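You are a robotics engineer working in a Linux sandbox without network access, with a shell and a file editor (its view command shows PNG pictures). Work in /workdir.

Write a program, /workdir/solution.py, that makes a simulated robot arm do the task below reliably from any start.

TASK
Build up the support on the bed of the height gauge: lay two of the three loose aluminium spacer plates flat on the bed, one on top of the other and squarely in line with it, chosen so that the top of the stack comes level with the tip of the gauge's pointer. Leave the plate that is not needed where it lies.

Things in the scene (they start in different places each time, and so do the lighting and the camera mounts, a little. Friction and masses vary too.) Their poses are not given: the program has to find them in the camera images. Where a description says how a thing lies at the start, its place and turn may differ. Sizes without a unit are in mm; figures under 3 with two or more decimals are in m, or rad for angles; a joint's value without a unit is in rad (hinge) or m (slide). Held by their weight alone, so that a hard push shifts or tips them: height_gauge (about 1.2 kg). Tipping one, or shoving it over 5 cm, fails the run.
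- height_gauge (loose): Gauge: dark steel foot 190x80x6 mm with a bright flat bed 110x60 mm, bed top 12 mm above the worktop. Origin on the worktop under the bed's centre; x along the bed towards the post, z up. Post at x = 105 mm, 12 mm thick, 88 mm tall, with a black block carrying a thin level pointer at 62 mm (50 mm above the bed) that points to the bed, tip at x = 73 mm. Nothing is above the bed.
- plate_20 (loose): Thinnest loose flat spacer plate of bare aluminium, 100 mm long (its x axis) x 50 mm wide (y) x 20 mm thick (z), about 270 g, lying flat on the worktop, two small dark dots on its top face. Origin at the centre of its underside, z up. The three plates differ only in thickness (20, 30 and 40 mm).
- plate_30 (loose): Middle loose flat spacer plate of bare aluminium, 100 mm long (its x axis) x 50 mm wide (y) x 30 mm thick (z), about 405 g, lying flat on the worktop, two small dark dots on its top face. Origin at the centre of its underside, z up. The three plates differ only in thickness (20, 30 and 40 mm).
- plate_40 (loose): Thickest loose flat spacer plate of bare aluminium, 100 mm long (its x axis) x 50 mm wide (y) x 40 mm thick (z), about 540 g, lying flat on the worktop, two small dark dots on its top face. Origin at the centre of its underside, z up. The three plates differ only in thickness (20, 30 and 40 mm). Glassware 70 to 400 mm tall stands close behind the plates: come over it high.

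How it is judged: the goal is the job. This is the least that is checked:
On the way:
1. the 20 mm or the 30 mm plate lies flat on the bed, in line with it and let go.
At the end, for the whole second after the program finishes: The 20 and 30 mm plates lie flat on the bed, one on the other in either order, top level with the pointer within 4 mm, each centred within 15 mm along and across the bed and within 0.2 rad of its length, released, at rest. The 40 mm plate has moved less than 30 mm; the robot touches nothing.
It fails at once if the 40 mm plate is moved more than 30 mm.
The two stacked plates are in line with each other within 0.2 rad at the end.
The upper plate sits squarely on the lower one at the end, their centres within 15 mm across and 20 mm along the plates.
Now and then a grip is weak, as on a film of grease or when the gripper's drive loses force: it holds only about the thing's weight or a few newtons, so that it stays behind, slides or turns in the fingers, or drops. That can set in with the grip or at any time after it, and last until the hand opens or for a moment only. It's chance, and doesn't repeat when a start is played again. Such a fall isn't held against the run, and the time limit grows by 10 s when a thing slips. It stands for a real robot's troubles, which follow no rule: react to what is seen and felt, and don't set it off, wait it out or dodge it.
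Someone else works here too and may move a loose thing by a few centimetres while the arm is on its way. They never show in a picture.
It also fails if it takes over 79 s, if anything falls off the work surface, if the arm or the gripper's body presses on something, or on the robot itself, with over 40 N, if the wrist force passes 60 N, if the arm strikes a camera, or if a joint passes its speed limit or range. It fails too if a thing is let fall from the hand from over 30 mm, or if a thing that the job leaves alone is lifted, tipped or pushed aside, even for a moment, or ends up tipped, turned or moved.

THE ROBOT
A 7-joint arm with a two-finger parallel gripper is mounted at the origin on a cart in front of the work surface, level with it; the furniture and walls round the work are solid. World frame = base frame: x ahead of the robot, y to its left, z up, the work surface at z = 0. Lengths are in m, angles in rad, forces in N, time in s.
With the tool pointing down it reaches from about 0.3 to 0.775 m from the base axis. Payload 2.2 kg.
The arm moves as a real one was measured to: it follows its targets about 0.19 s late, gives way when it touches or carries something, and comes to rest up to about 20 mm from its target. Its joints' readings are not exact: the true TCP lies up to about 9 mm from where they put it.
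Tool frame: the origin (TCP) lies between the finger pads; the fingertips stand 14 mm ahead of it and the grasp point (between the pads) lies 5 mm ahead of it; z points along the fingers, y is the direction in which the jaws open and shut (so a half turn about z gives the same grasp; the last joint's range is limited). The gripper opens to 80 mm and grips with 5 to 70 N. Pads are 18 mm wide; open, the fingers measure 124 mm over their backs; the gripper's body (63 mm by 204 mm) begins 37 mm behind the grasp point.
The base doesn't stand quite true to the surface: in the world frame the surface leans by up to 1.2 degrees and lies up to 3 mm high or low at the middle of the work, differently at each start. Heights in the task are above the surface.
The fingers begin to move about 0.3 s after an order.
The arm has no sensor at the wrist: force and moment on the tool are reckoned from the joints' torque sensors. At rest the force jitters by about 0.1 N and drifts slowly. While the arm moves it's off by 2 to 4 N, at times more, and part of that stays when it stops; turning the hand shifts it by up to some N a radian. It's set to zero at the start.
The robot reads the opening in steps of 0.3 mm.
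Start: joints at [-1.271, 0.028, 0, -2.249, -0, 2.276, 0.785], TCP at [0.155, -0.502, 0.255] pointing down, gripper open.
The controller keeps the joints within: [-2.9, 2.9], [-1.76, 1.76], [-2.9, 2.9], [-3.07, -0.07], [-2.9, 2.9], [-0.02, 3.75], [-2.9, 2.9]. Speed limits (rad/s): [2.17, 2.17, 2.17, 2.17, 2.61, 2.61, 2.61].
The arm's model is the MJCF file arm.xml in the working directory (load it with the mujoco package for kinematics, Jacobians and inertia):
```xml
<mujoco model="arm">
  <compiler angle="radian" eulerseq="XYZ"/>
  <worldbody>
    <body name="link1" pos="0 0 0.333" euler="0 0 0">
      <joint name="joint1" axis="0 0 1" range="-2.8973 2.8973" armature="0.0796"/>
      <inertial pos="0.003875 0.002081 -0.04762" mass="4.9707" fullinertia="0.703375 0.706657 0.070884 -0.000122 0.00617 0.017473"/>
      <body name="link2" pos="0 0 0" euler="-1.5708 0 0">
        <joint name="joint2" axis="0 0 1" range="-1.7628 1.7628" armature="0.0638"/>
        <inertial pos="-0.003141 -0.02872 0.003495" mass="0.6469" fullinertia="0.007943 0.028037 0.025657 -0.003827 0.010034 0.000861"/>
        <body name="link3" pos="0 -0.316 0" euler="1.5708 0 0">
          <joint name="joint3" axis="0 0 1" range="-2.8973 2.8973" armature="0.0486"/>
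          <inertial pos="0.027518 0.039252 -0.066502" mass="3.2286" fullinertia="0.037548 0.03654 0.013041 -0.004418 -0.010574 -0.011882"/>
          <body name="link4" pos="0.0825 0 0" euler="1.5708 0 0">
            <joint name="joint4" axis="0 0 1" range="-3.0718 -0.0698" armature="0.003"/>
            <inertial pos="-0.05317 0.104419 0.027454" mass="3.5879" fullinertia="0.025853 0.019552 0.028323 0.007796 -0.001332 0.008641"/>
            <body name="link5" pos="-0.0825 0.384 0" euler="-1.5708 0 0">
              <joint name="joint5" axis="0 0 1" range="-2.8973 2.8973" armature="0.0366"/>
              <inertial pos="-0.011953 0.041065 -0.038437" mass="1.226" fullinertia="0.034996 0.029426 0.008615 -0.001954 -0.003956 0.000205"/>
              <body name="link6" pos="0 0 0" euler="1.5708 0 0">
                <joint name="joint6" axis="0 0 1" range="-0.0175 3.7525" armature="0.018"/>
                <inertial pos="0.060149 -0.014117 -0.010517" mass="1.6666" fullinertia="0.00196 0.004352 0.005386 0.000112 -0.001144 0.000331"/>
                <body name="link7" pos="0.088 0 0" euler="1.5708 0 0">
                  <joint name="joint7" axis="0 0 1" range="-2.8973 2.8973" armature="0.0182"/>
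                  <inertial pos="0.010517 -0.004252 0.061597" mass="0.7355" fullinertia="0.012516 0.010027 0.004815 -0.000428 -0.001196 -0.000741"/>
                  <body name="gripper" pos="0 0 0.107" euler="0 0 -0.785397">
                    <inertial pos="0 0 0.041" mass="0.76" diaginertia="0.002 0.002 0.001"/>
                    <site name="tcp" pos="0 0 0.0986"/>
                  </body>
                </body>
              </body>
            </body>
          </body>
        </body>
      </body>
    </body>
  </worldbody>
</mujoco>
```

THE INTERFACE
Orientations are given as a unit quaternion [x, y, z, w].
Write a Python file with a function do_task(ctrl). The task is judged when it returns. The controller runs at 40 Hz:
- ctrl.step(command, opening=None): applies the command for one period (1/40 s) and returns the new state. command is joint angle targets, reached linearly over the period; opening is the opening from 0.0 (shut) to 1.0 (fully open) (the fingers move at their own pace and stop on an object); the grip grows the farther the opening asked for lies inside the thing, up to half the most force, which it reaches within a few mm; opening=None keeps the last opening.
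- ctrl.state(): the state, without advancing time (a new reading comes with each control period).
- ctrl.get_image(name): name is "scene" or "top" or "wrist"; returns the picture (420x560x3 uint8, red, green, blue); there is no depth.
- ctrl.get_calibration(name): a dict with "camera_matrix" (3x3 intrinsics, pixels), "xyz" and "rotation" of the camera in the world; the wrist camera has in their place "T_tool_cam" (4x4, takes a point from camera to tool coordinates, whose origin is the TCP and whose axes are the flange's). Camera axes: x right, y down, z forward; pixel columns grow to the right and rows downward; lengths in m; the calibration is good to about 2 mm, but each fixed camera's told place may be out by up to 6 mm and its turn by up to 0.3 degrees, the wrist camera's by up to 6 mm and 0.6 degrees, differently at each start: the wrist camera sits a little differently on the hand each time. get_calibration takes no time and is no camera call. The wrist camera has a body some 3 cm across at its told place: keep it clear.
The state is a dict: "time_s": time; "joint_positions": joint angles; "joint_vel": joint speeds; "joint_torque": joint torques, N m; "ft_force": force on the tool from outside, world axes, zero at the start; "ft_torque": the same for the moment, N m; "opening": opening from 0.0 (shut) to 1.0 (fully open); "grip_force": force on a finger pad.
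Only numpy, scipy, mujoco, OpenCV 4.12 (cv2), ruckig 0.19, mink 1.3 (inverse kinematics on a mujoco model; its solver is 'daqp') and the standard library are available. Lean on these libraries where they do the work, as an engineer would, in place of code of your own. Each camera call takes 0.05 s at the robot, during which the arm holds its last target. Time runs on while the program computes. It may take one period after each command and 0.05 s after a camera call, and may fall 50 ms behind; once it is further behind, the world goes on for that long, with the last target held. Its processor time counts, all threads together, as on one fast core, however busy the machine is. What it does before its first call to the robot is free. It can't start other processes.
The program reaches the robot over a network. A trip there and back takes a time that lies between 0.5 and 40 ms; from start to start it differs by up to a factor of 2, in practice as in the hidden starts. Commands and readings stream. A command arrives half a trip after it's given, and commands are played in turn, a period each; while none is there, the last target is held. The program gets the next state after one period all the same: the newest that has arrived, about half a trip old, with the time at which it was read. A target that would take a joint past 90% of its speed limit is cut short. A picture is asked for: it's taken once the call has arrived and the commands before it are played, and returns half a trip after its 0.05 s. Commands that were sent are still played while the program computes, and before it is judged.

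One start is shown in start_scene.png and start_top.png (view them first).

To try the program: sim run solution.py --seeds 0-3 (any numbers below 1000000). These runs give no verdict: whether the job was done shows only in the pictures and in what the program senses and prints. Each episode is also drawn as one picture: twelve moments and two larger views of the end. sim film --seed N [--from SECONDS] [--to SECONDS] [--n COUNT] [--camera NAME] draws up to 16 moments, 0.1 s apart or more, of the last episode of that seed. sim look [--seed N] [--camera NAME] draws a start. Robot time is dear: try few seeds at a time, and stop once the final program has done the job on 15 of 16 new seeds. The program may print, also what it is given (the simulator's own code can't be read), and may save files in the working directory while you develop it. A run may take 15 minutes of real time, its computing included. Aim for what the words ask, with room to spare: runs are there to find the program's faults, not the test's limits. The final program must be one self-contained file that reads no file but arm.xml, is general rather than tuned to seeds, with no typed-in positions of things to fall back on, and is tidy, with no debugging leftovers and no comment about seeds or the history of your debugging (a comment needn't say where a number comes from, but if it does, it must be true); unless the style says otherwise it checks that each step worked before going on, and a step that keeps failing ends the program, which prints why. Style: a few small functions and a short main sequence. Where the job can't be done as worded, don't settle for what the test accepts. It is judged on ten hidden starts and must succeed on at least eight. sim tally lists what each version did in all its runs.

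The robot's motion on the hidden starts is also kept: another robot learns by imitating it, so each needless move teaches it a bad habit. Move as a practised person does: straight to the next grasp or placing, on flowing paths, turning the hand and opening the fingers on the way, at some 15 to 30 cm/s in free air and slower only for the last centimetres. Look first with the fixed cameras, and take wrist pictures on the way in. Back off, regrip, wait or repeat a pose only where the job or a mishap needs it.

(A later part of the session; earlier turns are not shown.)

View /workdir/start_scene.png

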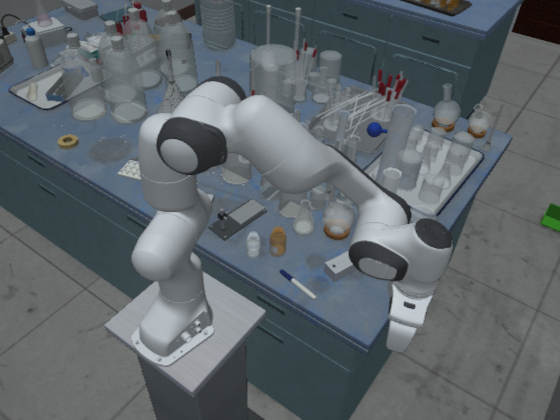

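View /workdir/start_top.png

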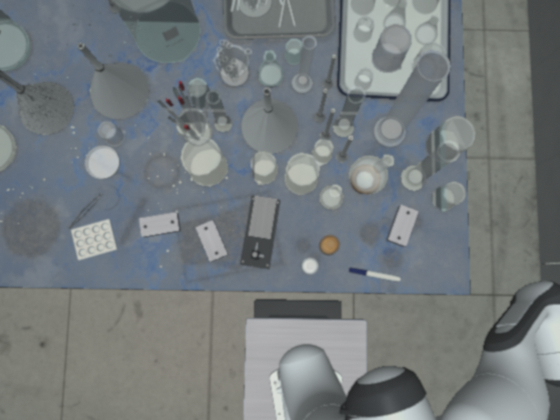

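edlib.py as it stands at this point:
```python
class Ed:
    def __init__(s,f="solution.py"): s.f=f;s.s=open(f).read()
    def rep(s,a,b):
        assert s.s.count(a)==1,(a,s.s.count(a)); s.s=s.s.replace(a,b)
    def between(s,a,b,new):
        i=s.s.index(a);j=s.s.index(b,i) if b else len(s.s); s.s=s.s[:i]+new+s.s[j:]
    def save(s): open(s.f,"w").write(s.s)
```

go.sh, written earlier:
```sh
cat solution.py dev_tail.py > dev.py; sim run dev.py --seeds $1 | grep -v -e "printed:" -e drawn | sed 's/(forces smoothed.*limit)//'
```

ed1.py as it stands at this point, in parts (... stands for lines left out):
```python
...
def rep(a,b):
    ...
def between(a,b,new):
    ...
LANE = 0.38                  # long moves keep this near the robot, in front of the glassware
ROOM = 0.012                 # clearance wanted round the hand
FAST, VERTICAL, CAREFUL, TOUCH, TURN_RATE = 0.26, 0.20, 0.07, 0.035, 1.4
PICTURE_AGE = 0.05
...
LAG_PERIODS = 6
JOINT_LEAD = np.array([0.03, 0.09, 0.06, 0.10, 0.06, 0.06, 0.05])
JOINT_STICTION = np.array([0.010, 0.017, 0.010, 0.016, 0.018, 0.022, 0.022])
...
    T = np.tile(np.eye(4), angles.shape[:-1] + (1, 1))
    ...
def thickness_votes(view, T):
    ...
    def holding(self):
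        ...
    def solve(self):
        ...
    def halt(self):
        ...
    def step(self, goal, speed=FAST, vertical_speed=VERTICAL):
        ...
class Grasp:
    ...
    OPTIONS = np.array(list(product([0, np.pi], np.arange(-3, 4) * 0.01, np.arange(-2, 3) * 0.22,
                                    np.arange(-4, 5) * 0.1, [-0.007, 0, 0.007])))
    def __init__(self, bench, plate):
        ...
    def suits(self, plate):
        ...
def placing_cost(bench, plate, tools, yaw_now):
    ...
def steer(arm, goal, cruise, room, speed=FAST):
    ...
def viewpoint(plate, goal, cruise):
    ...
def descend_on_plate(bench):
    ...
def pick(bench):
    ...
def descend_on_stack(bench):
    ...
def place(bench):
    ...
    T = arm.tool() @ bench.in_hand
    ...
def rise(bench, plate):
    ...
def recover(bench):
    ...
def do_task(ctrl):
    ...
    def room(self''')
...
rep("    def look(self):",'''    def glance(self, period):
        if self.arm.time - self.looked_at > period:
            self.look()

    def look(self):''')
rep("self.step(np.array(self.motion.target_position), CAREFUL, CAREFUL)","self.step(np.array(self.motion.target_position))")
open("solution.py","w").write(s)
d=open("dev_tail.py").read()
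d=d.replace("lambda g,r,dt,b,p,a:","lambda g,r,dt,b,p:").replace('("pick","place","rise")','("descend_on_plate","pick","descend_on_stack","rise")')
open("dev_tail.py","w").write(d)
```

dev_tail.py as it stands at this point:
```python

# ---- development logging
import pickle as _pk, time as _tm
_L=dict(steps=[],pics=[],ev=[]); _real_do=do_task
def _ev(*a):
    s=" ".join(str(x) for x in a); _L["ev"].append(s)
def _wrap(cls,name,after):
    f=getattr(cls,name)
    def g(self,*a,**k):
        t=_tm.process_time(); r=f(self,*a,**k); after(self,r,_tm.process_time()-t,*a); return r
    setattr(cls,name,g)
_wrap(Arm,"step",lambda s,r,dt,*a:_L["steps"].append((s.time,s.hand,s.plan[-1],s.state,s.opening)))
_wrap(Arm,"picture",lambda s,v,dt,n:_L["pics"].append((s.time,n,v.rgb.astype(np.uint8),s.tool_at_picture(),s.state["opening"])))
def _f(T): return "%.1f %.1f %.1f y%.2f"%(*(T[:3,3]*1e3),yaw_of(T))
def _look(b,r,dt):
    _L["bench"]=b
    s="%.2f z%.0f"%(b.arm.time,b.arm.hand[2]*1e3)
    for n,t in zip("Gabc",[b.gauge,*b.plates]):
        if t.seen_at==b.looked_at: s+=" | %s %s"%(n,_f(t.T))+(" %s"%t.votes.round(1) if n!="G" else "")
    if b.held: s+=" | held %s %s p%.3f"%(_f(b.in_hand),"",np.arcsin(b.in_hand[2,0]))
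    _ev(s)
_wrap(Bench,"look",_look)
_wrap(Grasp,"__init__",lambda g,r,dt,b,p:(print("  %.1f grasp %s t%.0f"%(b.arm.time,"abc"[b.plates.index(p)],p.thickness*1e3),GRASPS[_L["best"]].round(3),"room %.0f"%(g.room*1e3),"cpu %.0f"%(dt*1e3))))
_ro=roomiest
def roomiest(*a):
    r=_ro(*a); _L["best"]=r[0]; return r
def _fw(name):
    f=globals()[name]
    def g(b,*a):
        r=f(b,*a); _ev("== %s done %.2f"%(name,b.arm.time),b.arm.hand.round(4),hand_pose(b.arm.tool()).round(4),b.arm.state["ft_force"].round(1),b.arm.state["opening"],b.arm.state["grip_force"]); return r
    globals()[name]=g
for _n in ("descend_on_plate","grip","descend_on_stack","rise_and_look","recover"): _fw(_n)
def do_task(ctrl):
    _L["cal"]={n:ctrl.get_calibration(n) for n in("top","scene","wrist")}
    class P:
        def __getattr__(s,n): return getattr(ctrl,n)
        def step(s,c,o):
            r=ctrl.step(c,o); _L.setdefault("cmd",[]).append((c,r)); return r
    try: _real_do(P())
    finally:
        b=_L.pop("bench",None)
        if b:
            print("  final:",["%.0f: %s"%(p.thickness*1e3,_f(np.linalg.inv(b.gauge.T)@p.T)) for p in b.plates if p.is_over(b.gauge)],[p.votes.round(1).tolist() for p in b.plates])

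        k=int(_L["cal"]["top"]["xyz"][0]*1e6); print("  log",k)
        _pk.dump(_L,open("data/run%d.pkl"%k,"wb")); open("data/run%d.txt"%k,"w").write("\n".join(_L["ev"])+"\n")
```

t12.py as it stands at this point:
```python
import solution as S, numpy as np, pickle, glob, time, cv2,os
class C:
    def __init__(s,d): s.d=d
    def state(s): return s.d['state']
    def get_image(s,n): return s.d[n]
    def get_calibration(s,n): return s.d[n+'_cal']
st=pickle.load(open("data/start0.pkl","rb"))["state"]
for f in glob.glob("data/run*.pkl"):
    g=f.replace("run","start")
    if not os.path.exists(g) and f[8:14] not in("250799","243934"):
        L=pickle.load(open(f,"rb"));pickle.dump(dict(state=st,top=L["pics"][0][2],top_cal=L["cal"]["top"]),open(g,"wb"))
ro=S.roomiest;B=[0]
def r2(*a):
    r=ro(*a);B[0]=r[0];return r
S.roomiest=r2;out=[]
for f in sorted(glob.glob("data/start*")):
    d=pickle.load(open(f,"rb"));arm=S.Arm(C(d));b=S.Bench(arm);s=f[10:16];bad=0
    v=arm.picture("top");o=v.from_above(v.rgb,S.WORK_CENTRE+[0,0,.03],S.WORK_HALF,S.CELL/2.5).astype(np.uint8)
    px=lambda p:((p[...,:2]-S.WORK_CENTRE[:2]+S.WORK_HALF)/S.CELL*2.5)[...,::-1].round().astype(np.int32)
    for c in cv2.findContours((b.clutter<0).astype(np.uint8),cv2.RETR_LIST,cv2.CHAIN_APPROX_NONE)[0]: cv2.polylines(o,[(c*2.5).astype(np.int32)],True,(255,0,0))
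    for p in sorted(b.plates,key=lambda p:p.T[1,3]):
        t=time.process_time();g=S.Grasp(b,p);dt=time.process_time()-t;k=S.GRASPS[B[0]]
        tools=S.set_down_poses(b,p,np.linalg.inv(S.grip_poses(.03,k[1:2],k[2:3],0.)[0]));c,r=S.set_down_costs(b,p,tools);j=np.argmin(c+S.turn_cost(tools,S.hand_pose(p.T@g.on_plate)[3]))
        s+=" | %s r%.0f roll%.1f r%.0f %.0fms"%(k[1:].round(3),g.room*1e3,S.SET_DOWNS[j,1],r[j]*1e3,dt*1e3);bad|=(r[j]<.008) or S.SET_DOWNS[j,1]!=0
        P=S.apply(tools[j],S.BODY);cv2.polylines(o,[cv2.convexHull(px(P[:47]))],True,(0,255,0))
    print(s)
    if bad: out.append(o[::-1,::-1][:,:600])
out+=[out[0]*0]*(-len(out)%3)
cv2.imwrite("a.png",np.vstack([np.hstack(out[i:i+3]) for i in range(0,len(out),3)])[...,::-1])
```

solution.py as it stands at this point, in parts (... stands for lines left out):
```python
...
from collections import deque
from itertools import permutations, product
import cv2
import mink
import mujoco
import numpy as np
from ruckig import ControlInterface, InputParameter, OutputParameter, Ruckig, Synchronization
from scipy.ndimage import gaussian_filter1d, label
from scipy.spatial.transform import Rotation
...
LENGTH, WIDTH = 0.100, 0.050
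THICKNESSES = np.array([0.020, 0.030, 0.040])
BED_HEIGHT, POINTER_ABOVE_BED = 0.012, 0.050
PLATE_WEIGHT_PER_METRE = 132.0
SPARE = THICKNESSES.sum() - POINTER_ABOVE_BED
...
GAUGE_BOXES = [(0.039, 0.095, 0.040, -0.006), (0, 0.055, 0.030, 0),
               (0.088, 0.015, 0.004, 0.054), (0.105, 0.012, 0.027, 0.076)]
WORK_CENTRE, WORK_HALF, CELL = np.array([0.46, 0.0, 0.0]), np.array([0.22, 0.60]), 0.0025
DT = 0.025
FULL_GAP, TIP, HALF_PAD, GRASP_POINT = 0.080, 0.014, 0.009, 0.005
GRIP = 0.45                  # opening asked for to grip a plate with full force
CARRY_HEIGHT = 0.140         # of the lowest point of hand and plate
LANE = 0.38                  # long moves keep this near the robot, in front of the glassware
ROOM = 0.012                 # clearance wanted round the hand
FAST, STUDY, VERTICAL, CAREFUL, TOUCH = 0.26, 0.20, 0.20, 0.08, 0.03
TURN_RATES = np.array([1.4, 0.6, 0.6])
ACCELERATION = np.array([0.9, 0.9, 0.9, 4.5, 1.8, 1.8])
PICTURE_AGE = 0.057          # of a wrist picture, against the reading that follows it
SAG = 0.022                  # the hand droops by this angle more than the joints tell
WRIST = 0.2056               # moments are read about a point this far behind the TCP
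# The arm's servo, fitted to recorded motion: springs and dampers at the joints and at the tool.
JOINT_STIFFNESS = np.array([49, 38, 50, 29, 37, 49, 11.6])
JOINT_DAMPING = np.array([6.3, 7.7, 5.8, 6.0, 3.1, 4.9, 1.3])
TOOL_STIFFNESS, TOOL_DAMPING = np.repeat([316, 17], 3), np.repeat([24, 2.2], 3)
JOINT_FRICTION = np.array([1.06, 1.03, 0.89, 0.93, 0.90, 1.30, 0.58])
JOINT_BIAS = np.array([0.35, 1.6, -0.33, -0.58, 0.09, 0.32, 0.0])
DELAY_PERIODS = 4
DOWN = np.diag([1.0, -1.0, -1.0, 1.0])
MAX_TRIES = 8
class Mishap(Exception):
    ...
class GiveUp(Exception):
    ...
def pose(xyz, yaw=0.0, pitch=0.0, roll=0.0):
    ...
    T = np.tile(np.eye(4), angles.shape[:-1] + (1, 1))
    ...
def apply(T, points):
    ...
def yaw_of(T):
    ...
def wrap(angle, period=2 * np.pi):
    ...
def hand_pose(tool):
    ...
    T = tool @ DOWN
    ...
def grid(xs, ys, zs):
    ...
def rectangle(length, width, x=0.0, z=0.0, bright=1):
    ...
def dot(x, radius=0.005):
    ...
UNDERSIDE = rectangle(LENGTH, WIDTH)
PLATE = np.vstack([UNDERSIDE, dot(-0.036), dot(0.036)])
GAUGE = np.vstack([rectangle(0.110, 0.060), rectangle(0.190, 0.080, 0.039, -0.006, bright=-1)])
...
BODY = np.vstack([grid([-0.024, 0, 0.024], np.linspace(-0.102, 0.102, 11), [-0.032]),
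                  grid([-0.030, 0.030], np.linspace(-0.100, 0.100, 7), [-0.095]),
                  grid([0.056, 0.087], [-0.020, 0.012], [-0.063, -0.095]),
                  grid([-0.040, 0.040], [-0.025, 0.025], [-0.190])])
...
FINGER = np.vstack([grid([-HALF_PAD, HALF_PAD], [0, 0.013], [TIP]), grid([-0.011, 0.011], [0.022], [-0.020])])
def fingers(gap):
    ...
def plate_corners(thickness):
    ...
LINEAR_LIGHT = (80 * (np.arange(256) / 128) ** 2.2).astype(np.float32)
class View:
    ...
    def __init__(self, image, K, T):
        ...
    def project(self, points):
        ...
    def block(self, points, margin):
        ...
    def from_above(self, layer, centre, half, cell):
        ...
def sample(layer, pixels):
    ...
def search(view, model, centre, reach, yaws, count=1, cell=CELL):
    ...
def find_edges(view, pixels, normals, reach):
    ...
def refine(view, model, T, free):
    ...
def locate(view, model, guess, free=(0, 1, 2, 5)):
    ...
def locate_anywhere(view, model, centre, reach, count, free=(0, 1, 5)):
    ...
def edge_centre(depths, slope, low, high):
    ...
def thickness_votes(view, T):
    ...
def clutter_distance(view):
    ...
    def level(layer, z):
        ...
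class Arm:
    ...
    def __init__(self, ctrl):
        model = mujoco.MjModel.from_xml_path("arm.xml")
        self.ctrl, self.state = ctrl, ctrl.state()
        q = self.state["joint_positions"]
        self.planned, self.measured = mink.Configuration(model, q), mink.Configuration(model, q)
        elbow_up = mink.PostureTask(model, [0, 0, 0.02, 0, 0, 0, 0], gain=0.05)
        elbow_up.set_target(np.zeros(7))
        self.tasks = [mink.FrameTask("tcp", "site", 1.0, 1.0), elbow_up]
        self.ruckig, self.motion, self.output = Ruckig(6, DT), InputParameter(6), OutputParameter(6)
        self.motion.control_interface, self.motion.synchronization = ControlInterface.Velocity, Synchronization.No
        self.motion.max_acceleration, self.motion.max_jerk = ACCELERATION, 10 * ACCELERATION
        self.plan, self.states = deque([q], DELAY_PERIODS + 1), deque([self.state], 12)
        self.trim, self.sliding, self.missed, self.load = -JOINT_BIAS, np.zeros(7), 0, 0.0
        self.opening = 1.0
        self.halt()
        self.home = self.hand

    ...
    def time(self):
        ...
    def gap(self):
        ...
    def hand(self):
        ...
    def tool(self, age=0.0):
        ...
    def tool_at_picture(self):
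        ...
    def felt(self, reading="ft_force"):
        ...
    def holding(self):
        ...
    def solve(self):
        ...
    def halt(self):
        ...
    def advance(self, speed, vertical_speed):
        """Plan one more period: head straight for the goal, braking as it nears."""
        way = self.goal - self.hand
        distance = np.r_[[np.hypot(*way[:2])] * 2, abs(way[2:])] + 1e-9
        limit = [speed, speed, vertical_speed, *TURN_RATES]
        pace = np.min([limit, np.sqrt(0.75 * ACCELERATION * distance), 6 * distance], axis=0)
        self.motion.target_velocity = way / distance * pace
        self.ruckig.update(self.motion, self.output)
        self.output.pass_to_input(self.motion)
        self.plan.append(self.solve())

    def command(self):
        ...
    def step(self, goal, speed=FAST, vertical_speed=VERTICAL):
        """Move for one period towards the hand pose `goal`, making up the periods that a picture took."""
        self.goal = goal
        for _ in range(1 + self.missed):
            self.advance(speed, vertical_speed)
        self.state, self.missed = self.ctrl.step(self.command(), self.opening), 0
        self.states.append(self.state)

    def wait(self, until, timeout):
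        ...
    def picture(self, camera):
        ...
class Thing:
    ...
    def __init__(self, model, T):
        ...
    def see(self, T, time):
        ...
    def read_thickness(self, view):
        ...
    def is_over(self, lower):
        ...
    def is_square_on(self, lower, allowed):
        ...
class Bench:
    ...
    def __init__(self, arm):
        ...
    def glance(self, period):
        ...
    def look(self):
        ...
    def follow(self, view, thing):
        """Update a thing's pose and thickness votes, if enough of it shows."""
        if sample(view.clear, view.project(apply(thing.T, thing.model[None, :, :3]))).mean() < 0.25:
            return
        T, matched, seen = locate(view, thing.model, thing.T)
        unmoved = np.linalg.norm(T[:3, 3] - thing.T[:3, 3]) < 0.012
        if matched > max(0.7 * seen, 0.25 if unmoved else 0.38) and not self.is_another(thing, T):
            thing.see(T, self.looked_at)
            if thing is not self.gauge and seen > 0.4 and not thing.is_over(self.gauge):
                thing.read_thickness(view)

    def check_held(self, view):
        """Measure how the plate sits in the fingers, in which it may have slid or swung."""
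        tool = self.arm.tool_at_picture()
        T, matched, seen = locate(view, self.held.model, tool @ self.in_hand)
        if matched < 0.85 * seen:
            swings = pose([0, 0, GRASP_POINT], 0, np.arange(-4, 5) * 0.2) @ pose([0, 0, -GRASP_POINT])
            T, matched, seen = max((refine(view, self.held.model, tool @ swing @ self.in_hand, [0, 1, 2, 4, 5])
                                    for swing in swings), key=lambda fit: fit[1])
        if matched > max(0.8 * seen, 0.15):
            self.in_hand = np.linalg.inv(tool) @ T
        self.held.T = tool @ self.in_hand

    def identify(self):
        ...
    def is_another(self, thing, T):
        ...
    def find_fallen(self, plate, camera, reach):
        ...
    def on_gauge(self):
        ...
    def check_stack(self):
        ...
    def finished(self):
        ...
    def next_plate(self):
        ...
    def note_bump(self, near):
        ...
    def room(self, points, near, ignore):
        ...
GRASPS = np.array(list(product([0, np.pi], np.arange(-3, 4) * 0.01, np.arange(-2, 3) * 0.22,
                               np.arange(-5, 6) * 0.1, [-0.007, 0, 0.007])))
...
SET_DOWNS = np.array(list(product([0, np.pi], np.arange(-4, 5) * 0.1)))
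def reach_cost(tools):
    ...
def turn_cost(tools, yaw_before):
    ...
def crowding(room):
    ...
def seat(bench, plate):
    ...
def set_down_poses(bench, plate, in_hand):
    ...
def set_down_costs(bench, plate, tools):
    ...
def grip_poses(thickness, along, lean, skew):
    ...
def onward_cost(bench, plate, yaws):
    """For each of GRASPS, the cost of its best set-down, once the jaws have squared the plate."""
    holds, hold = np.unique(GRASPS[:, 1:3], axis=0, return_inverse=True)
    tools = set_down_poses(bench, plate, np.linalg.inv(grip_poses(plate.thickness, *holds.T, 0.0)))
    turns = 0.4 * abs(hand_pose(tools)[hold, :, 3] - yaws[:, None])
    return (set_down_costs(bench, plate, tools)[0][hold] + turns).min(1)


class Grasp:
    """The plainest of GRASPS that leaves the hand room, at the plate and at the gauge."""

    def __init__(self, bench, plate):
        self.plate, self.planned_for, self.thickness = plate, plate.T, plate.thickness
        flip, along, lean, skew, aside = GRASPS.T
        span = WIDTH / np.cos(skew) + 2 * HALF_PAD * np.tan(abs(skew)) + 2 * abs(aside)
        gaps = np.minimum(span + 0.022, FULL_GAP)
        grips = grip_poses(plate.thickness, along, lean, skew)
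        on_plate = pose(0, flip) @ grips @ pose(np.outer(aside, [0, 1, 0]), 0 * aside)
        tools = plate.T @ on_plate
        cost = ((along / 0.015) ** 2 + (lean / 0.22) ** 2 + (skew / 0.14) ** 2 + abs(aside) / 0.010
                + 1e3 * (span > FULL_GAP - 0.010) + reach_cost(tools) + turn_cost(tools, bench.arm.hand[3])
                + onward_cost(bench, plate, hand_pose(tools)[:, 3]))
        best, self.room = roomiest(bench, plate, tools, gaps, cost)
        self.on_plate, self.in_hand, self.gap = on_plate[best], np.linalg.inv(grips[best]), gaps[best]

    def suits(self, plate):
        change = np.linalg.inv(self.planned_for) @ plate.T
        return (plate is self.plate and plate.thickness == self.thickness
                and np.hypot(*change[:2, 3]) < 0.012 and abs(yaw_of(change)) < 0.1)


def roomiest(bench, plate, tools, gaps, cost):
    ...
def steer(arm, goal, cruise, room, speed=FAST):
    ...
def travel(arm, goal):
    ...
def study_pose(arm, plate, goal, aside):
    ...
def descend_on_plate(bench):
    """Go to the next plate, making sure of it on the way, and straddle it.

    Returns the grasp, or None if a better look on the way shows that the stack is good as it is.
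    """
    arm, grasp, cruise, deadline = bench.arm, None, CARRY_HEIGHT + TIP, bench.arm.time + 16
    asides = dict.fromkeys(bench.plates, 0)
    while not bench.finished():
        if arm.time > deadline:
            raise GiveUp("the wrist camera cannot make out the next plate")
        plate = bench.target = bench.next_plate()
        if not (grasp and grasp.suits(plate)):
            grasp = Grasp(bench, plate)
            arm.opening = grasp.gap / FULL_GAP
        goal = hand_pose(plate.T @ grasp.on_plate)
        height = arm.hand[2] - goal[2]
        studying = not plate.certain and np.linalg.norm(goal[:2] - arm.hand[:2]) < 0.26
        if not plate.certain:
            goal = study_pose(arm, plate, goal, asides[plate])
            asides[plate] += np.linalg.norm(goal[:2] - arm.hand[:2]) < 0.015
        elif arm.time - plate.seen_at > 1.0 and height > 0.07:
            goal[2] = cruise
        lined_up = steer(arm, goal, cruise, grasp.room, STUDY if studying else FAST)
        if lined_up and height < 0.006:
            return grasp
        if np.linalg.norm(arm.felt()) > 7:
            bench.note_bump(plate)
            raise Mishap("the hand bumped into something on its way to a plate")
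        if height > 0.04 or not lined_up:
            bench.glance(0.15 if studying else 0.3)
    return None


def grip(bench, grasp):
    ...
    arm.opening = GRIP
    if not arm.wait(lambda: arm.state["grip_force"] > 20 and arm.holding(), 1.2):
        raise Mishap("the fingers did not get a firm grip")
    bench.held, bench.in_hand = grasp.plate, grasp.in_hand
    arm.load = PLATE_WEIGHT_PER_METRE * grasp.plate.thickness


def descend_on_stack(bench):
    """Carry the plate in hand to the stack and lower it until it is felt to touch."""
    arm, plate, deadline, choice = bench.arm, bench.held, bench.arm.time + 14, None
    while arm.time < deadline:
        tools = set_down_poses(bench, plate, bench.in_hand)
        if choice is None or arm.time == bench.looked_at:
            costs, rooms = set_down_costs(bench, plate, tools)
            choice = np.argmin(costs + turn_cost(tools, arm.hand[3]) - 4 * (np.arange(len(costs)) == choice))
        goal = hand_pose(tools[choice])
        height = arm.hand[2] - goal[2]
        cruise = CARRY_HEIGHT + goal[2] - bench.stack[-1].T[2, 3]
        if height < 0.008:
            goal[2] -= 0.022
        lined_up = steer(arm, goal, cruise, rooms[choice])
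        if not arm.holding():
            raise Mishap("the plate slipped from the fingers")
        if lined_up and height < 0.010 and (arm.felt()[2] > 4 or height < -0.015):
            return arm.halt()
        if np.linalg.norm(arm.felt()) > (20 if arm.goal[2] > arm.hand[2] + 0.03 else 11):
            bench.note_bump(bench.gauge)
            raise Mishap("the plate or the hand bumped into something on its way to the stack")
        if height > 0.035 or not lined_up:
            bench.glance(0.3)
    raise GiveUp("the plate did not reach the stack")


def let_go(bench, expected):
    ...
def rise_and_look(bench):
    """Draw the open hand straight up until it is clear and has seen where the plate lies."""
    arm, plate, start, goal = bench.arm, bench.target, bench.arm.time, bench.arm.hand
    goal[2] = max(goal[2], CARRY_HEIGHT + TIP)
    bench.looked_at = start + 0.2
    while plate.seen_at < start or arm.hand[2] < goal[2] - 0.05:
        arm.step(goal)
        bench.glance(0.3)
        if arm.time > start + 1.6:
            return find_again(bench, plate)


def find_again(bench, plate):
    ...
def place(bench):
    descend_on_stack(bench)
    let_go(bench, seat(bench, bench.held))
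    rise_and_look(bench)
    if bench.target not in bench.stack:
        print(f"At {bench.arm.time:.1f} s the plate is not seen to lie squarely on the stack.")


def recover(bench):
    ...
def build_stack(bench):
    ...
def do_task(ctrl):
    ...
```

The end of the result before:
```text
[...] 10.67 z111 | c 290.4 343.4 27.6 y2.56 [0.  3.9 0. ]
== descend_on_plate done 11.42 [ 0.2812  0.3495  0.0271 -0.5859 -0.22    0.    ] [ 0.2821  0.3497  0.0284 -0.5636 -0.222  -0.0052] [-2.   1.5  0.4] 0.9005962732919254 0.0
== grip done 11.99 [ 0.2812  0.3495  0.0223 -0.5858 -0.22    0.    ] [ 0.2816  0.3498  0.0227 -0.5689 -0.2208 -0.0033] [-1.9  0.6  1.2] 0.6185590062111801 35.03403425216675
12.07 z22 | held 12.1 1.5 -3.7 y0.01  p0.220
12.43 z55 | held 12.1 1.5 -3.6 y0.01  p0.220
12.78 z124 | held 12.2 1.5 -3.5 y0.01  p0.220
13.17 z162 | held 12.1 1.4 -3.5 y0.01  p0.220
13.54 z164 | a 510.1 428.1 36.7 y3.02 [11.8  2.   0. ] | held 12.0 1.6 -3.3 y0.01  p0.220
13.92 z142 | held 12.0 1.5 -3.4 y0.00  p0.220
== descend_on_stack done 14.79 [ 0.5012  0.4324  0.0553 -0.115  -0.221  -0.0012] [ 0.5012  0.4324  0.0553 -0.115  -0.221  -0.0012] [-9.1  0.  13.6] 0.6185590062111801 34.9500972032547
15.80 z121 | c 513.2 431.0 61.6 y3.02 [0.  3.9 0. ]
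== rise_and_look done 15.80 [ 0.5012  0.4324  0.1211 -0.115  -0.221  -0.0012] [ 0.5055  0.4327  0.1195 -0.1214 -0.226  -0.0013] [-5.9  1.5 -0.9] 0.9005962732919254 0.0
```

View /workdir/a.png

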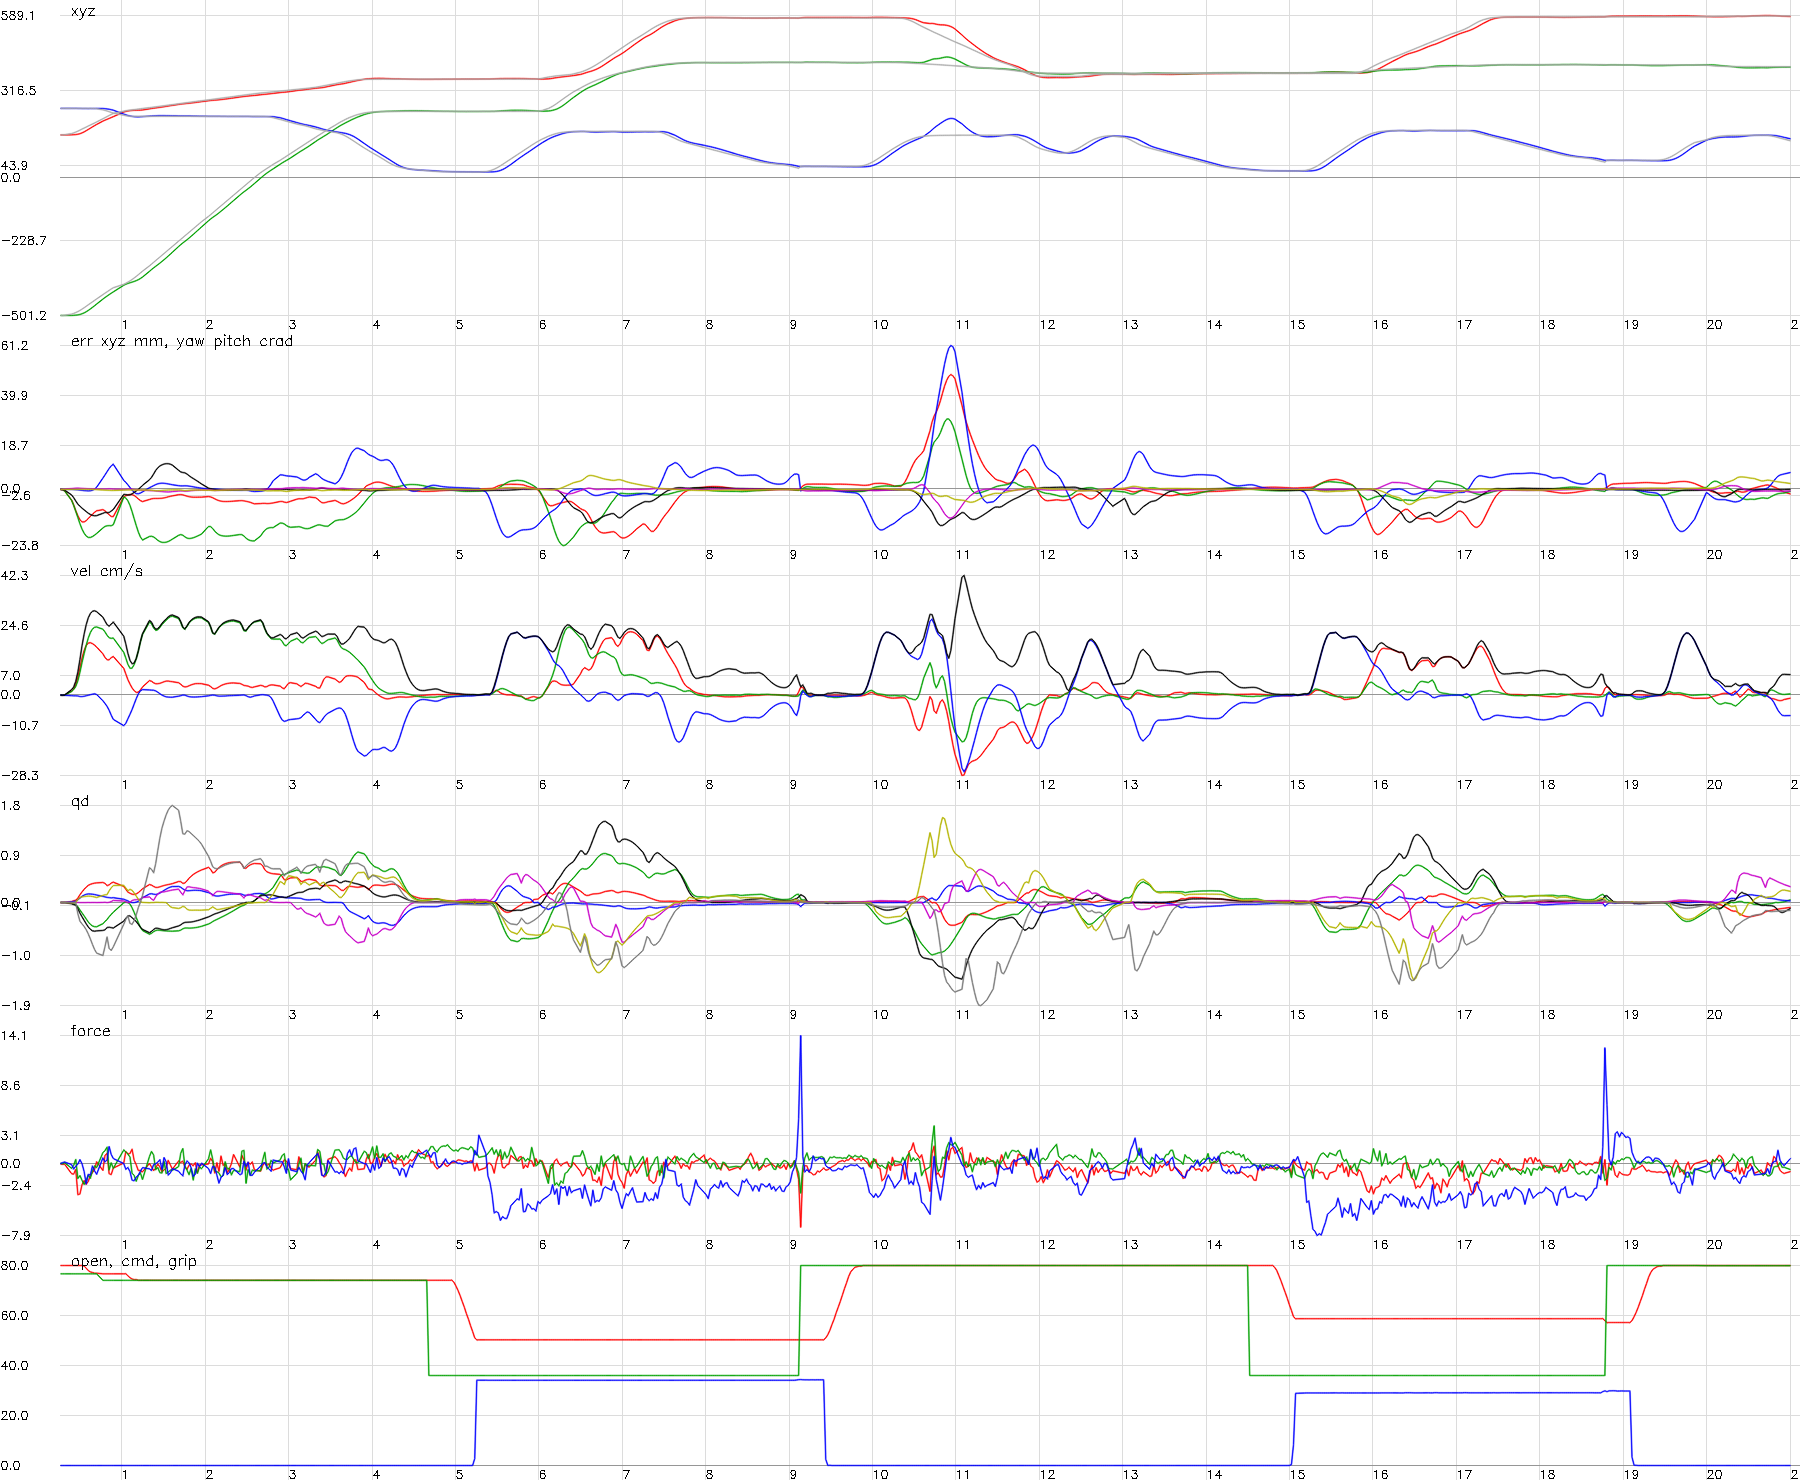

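```bash
cd /workdir && cat t9.py; python t9.py 268108 6.06 6.44 6.82 7.19 7.58 13.92
```

View /workdir/b.png

```text
import sys,pickle,numpy as np,cv2
L=pickle.load(open("data/run%s.pkl"%sys.argv[1],"rb"));o=[]
for t in sys.argv[2:]:
    p=min(L["pics"],key=lambda p:abs(p[0]-float(t)));im=cv2.convertScaleAbs(p[2][...,::-1],alpha=1.4);cv2.putText(im,"%.2f"%p[0],(5,20),0,.7,(0,255,255),2);o.append(im)
o+=[o[0]*0]*(-len(o)%3)
cv2.imwrite("b.png",np.vstack([np.hstack(o[i:i+3]) for i in range(0,len(o),3)]))
```

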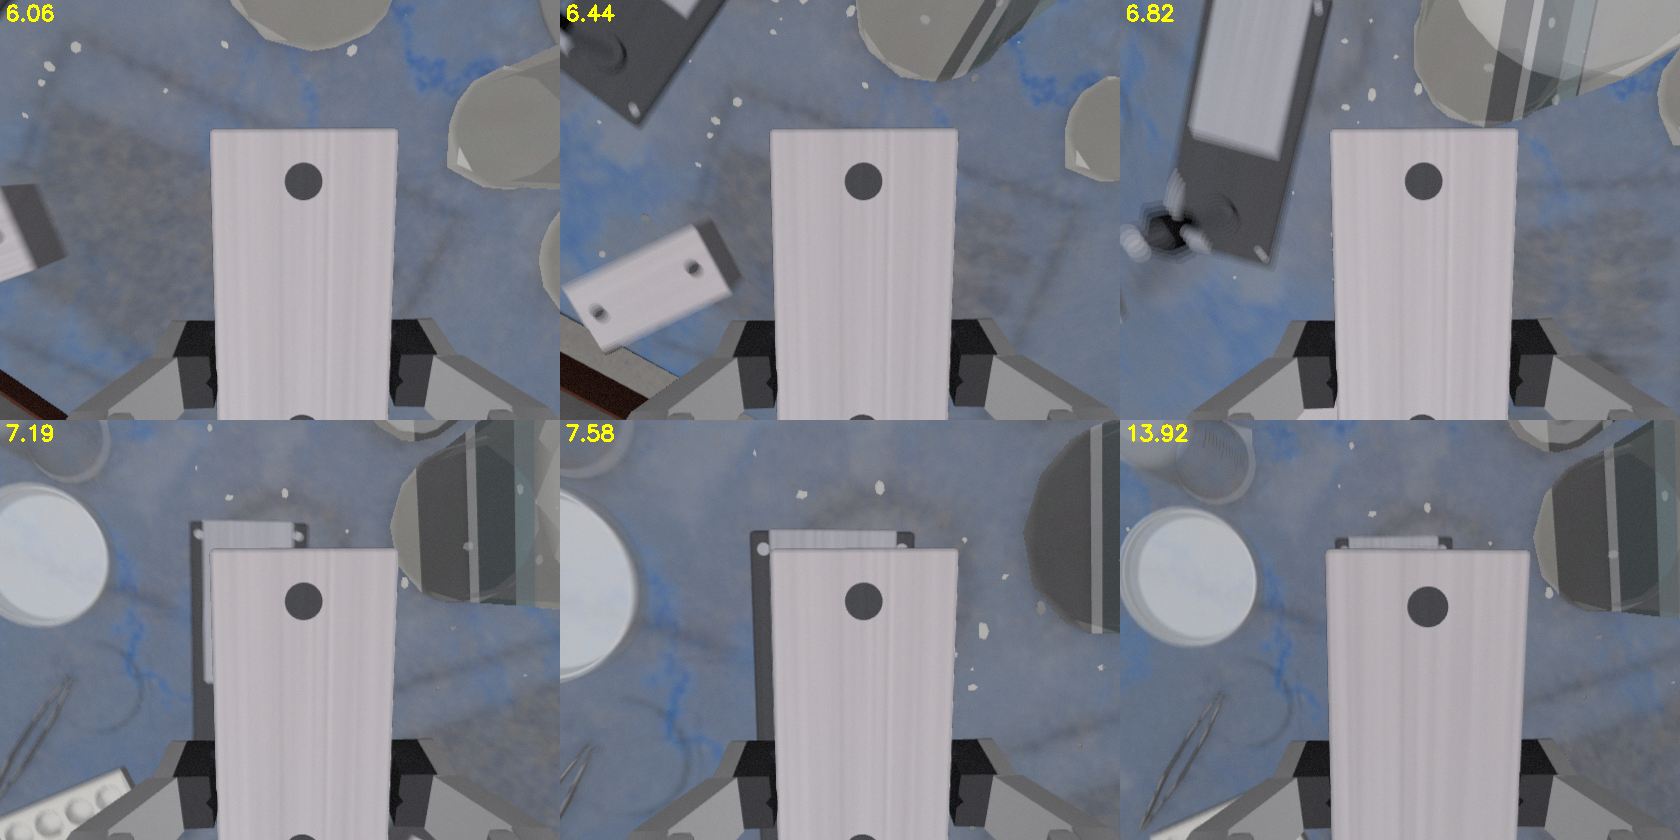

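```bash
cd /workdir && cat > t14.py <<'E'
import glob,pickle,re,sys,numpy as np,os
import solution as S
np.set_printoptions(precision=3,suppress=True)
for k in sys.argv[1:]:
    L=pickle.load(open("data/run%s.pkl"%k,"rb"));cal=L["cal"]["wrist"];lines=open("data/run%s.txt"%k).read().split("\n")
    G=np.array([[float(x) for x in m] for l in lines for m in re.findall(r"\| G ([-\d.]+) ([-\d.]+) ([-\d.]+) y([-\d.]+)",l)]);G=np.median(G,0);T0=S.pose(G[:3]/1e3,G[3])
    for p in L["pics"][1:]:
        l=[x for x in lines if x.startswith("%.2f "%p[0])]
        if not l or "held" not in l[0]: continue
        m=[float(x) for x in re.findall(r"held ([-\d.]+) ([-\d.]+) ([-\d.]+) y([-\d.]+) .*p([-\d.]+)",l[0])[0]]
        v=S.View(p[2],cal["camera_matrix"],p[3]@cal["T_tool_cam"]);v.clear[385:]=0
        for f in S.fingers(p[4]*.08): v.block(S.apply(p[3],np.vstack([f,f-[0,0,.015]])),12)
        H=p[3]@S.pose(np.array(m[:3])/1e3,m[3],-m[4])@S.DOWN
        _,hm,hs=S.locate(v,S.PLATE,H)
        v.block(S.apply(H,S.plate_corners(.03)),4)
        if S.sample(v.clear,v.project(S.apply(T0,S.GAUGE[None,:,:3]))).mean()<.15: continue
        T,ma,se=S.locate(v,S.GAUGE,T0@S.pose([.004,.003,0]));print(k,"%.2f"%p[0],"G" if "| G" in l[0] else " ","%.2f/%.2f=%.2f"%(ma,se,ma/max(se,.01)),((T-T0)[:3,3]*1e3).round(1),"held %.2f/%.2f"%(hm,hs))
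        if len([x for x in lines[:lines.index(l[0])] if "descend_on_stack" in x]): break
E
OMP_NUM_THREADS=1 python t14.py 268108 216387 212974 273014 252418 259733 244920 235524
```

```text
268108 6.44   0.18/0.21=0.85 [ 4.9 -5.6  2.3] held 0.45/0.45
268108 6.82   0.46/0.76=0.61 [ 0.  -0.1 -0.6] held 0.45/0.45
268108 7.19   0.23/0.33=0.71 [-2.7 -2.8 15.6] held 0.40/0.45
268108 7.58   0.04/0.62=0.06 [37.1 49.1  2.7] held 0.45/0.47
268108 12.78   0.17/0.17=1.00 [-2.8  0.9  0.4] held 0.45/0.45
216387 6.78 G 0.48/0.50=0.95 [0.8 0.2 0.6] held 0.53/0.53
216387 7.15 G 0.76/0.98=0.78 [-1.  -0.2 -0.7] held 0.53/0.53
216387 7.53 G 0.36/0.45=0.81 [-2.4 -0.1 -1.4] held 0.52/0.52
216387 14.04   0.29/0.62=0.46 [17.4 17.2 -4. ] held 0.39/0.39
212974 7.03 G 0.38/0.51=0.75 [ 0.7 -3.6 -0.1] held 0.36/0.36
212974 7.40 G 0.62/0.75=0.82 [-2.3 -2.2 -1.3] held 0.36/0.36
212974 7.78 G 0.35/0.35=1.00 [-3.3 -0.6  1.2] held 0.36/0.36
212974 13.41   0.14/0.14=1.00 [2.7 2.9 0.1] held 0.40/0.40
273014 5.21   0.34/0.55=0.62 [ 1.4 -0.4  1.2] held 0.44/0.44
273014 5.58 G 0.39/0.46=0.85 [-0.  -1.   0.6] held 0.44/0.44
273014 11.79   0.29/0.52=0.56 [-2.4  0.4  3.5] held 0.36/0.36
252418 5.71   0.37/0.55=0.67 [ 2.4 -1.8  0.2] held 0.50/0.50
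252418 6.08 G 0.66/0.76=0.87 [ 1.1 -0.4  2. ] held 0.50/0.50
252418 11.92   0.31/0.82=0.38 [-1.9  2.1  1.2] held 0.38/0.39
259733 6.88 G 0.43/0.58=0.74 [ 5.5 -7.2  1.2] held 0.50/0.50
259733 7.26 G 0.48/0.59=0.82 [ 3.5 -6.3 -1.3] held 0.50/0.50
259733 13.31 G 0.27/0.27=1.00 [-1.5  0.  -1.6] held 0.33/0.33
244920 7.03   0.23/0.30=0.77 [3.7 1.  4.8] held 0.34/0.34
244920 7.41   0.33/0.34=0.95 [ 1.6 -0.3  3.8] held 0.34/0.34
244920 7.78 G 0.27/0.27=1.00 [ 0.  -0.3 -5.7] held 0.34/0.34
244920 12.43   0.22/0.33=0.67 [ 1.5 -2.1  4.1] held 0.36/0.36
235524 5.62   0.20/0.34=0.58 [ 5.3 -1.4 -5. ] held 0.35/0.35
235524 6.00 G 0.70/0.77=0.90 [ 5.9  2.9 -2.1] held 0.35/0.35
235524 6.38   0.26/0.30=0.87 [ 3.9 -2.2 11.8] held 0.35/0.35
235524 6.76   0.23/0.23=0.97 [ 0.7 -0.6 -2.6] held 0.35/0.35
235524 12.60   0.16/0.20=0.84 [-3.7 -2.2 -1.8] held 0.39/0.39
```

```bash
cd /workdir && python - <<'E'
from edlib import Ed
e=Ed()
e.rep("matched > max(0.7 * seen, 0.25 if unmoved else 0.38)","matched > max(0.6 * seen, 0.25 if unmoved else 0.38)")
e.rep('''        if matched < 0.85 * seen:
            swings''','''        if matched < 0.75 * seen:
            swings''')
e.rep("ACCELERATION = np","JOINT_PACE = np.array([1.1, 1.1, 1.1, 1.1, 1.4, 1.4, 1.6])\nJOINT_STEP = 0.85 * DT * np.array([2.17, 2.17, 2.17, 2.17, 2.61, 2.61, 2.61])\nACCELERATION = np")
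e.rep('''        self.motion.target_velocity = way / distance * pace
''','''        velocity = way / distance * pace
        to_tool = (pose(0, *self.hand[3:]) @ DOWN)[:3, :3].T
        twist = np.r_[to_tool @ velocity[:3], to_tool[:, 2] * velocity[3]]
        joint_speeds = np.linalg.lstsq(self.planned.get_frame_jacobian("tcp", "site"), twist, rcond=None)[0]
        self.motion.target_velocity = velocity / max(1, (abs(joint_speeds) / JOINT_PACE).max())
''')
e.rep('''        self.state, self.missed = self.ctrl.step(self.command(), self.opening), 0
''','''        change = self.command() - self.targets
        self.targets = self.targets + change / max(1, (abs(change) / JOINT_STEP).max())
        self.state, self.missed = self.ctrl.step(self.targets, self.opening), 0
''')
e.rep("        self.opening = 1.0\n","        self.targets, self.opening = q, 1.0\n")
e.rep('''    def __init__(self, bench, plate):
        self.plate, self.planned_for, self.thickness = plate, plate.T, plate.thickness
''','''    def __init__(self, bench, plate, before):
        self.plate, self.planned_for, self.knowledge = plate, plate.T, (plate.thickness, plate.seen_at > 0)
''')
e.rep('''        best, self.room = roomiest(bench, plate, tools, gaps, cost)
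        self.on_plate, self.in_hand, self.gap = on_plate[best], np.linalg.inv(grips[best]), gaps[best]
''','''        if before and before.plate is plate:
            cost[before.choice] -= 2      # no change of mind for a small gain
        self.choice, self.room = roomiest(bench, plate, tools, gaps, cost)
        self.on_plate, self.in_hand, self.gap = on_plate[self.choice], np.linalg.inv(grips[self.choice]), gaps[self.choice]
''')
e.rep("plate.thickness == self.thickness","self.knowledge == (plate.thickness, plate.seen_at > 0)")
e.rep("grasp = Grasp(bench, plate)","grasp = Grasp(bench, plate, grasp)")
e.rep('''    return (set_down_costs(bench, plate, tools)[0][hold] + turns).min(1)
''','''    twisting = np.outer(GRASPS[:, 3], SET_DOWNS[:, 1]) ** 2 / 0.03 ** 2      # a plate rolled askew twists
    return (set_down_costs(bench, plate, tools)[0][hold] + turns + twisting).min(1)
''')
e.rep('''            bench.glance(0.3)
    raise GiveUp("the plate did not reach''','''            unseen = arm.time - bench.stack[-1].seen_at > 1 and 0.03 < np.linalg.norm(goal[:2] - arm.hand[:2]) < 0.16
            bench.glance(0.15 if unseen else 0.3)
    raise GiveUp("the plate did not reach''')
e.save()
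d=Ed("dev_tail.py");d.rep("lambda g,r,dt,b,p:","lambda g,r,dt,b,p,_:");d.save()
E
sed -i 's/S.Grasp(b,p)/S.Grasp(b,p,None)/' t12.py; bash go.sh 32-35
```

```text
seed 32: ran (16.35 s, 0.71 s of it while the program computed)
  peaks : {'wrist_N': 16.34, 'joint_speed': 0.72}
      0.1 grasp b t30 [3.142 0.    0.    0.    0.   ] room 25 cpu 26
      0.4 grasp b t30 [3.142 0.    0.    0.    0.   ] room 20 cpu 28
      8.4 grasp a t20 [ 3.142 -0.02  -0.22   0.1    0.   ] room 12 cpu 35
    Done: both plates lie squarely on the bed.
      final: ['20: -3.0 -1.3 47.1 y-0.01', '30: -3.7 0.7 30.5 y-0.02'] [[11.7, 1.8, 0.0], [1.3, 11.6, 0.0], [0.0, 0.0, 8.0]]
      log 250840
seed 33: ran (27.76 s, 0.68 s of it while the program computed)
  peaks : {'wrist_N': 11.85, 'joint_speed': 0.82}; upsets: ['plate_20 was moved 18 mm at 3.4 s']
      0.1 grasp a t30 [ 0.    0.   -0.22  0.    0.  ] room 52 cpu 28
      0.4 grasp b t30 [ 0.     0.     0.22   0.    -0.007] room 7 cpu 28
      2.9 grasp b t30 [ 0.     0.     0.22   0.    -0.007] room 5 cpu 28
      13.8 grasp c t20 [ 0.    -0.03  -0.44  -0.2   -0.007] room 12 cpu 50
    At 21.9 s the plate is not seen to lie squarely on the stack.
      21.9 grasp c t20 [ 3.142 -0.03  -0.44  -0.1   -0.007] room 10 cpu 35
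    Done: both plates lie squarely on the bed.
      final: ['30: -6.3 -3.4 20.2 y-0.01', '20: -5.3 -2.2 47.1 y-0.00'] [[3.3, 0.0, 22.4], [0.0, 7.8, 1.3], [27.9, 0.8, 0.0]]
      log 289868
seed 34: ran (19.83 s, 0.7 s of it while the program computed)
  peaks : {'wrist_N': 14.55, 'joint_speed': 0.48}
      0.1 grasp a t30 [0. 0. 0. 0. 0.] room 15 cpu 32
      0.4 grasp a t20 [0. 0. 0. 0. 0.] room 15 cpu 28
      8.8 grasp c t30 [0. 0. 0. 0. 0.] room 31 cpu 45
    At 11.6 s the plate slipped from the fingers.
      12.7 grasp c t30 [0. 0. 0. 0. 0.] room 27 cpu 44
    Done: both plates lie squarely on the bed.
      final: ['20: -2.0 1.2 16.9 y-0.01', '30: -3.1 0.3 48.5 y-0.00'] [[15.9, 0.0, 0.0], [0.0, 0.0, 0.0], [0.3, 19.9, 0.0]]
      log 277943
seed 35: ran (18.44 s, 0.78 s of it while the program computed)
  peaks : {'wrist_N': 18.56, 'joint_speed': 0.71}; upsets: ['plate_20 was moved 22 mm at 1.2 s']
      0.1 grasp c t30 [ 3.142  0.01   0.22  -0.1    0.   ] room 12 cpu 28
      1.2 grasp c t30 [ 3.142  0.01   0.22  -0.1    0.   ] room 14 cpu 32
      1.5 grasp c t30 [ 3.142  0.01   0.22  -0.1    0.   ] room 20 cpu 31
      1.7 grasp c t20 [ 3.142  0.01   0.22  -0.1    0.   ] room 20 cpu 28
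      9.1 grasp b t30 [ 3.142  0.     0.    -0.1    0.007] room 7 cpu 54
    Done: both plates lie squarely on the bed.
      final: ['30: -1.0 -2.8 42.5 y-0.01', '20: 2.1 -4.2 13.5 y-0.02'] [[0.0, 0.0, 39.4], [0.0, 20.0, 0.1], [16.0, 0.0, 0.0]]
      log 268364
4 run
```

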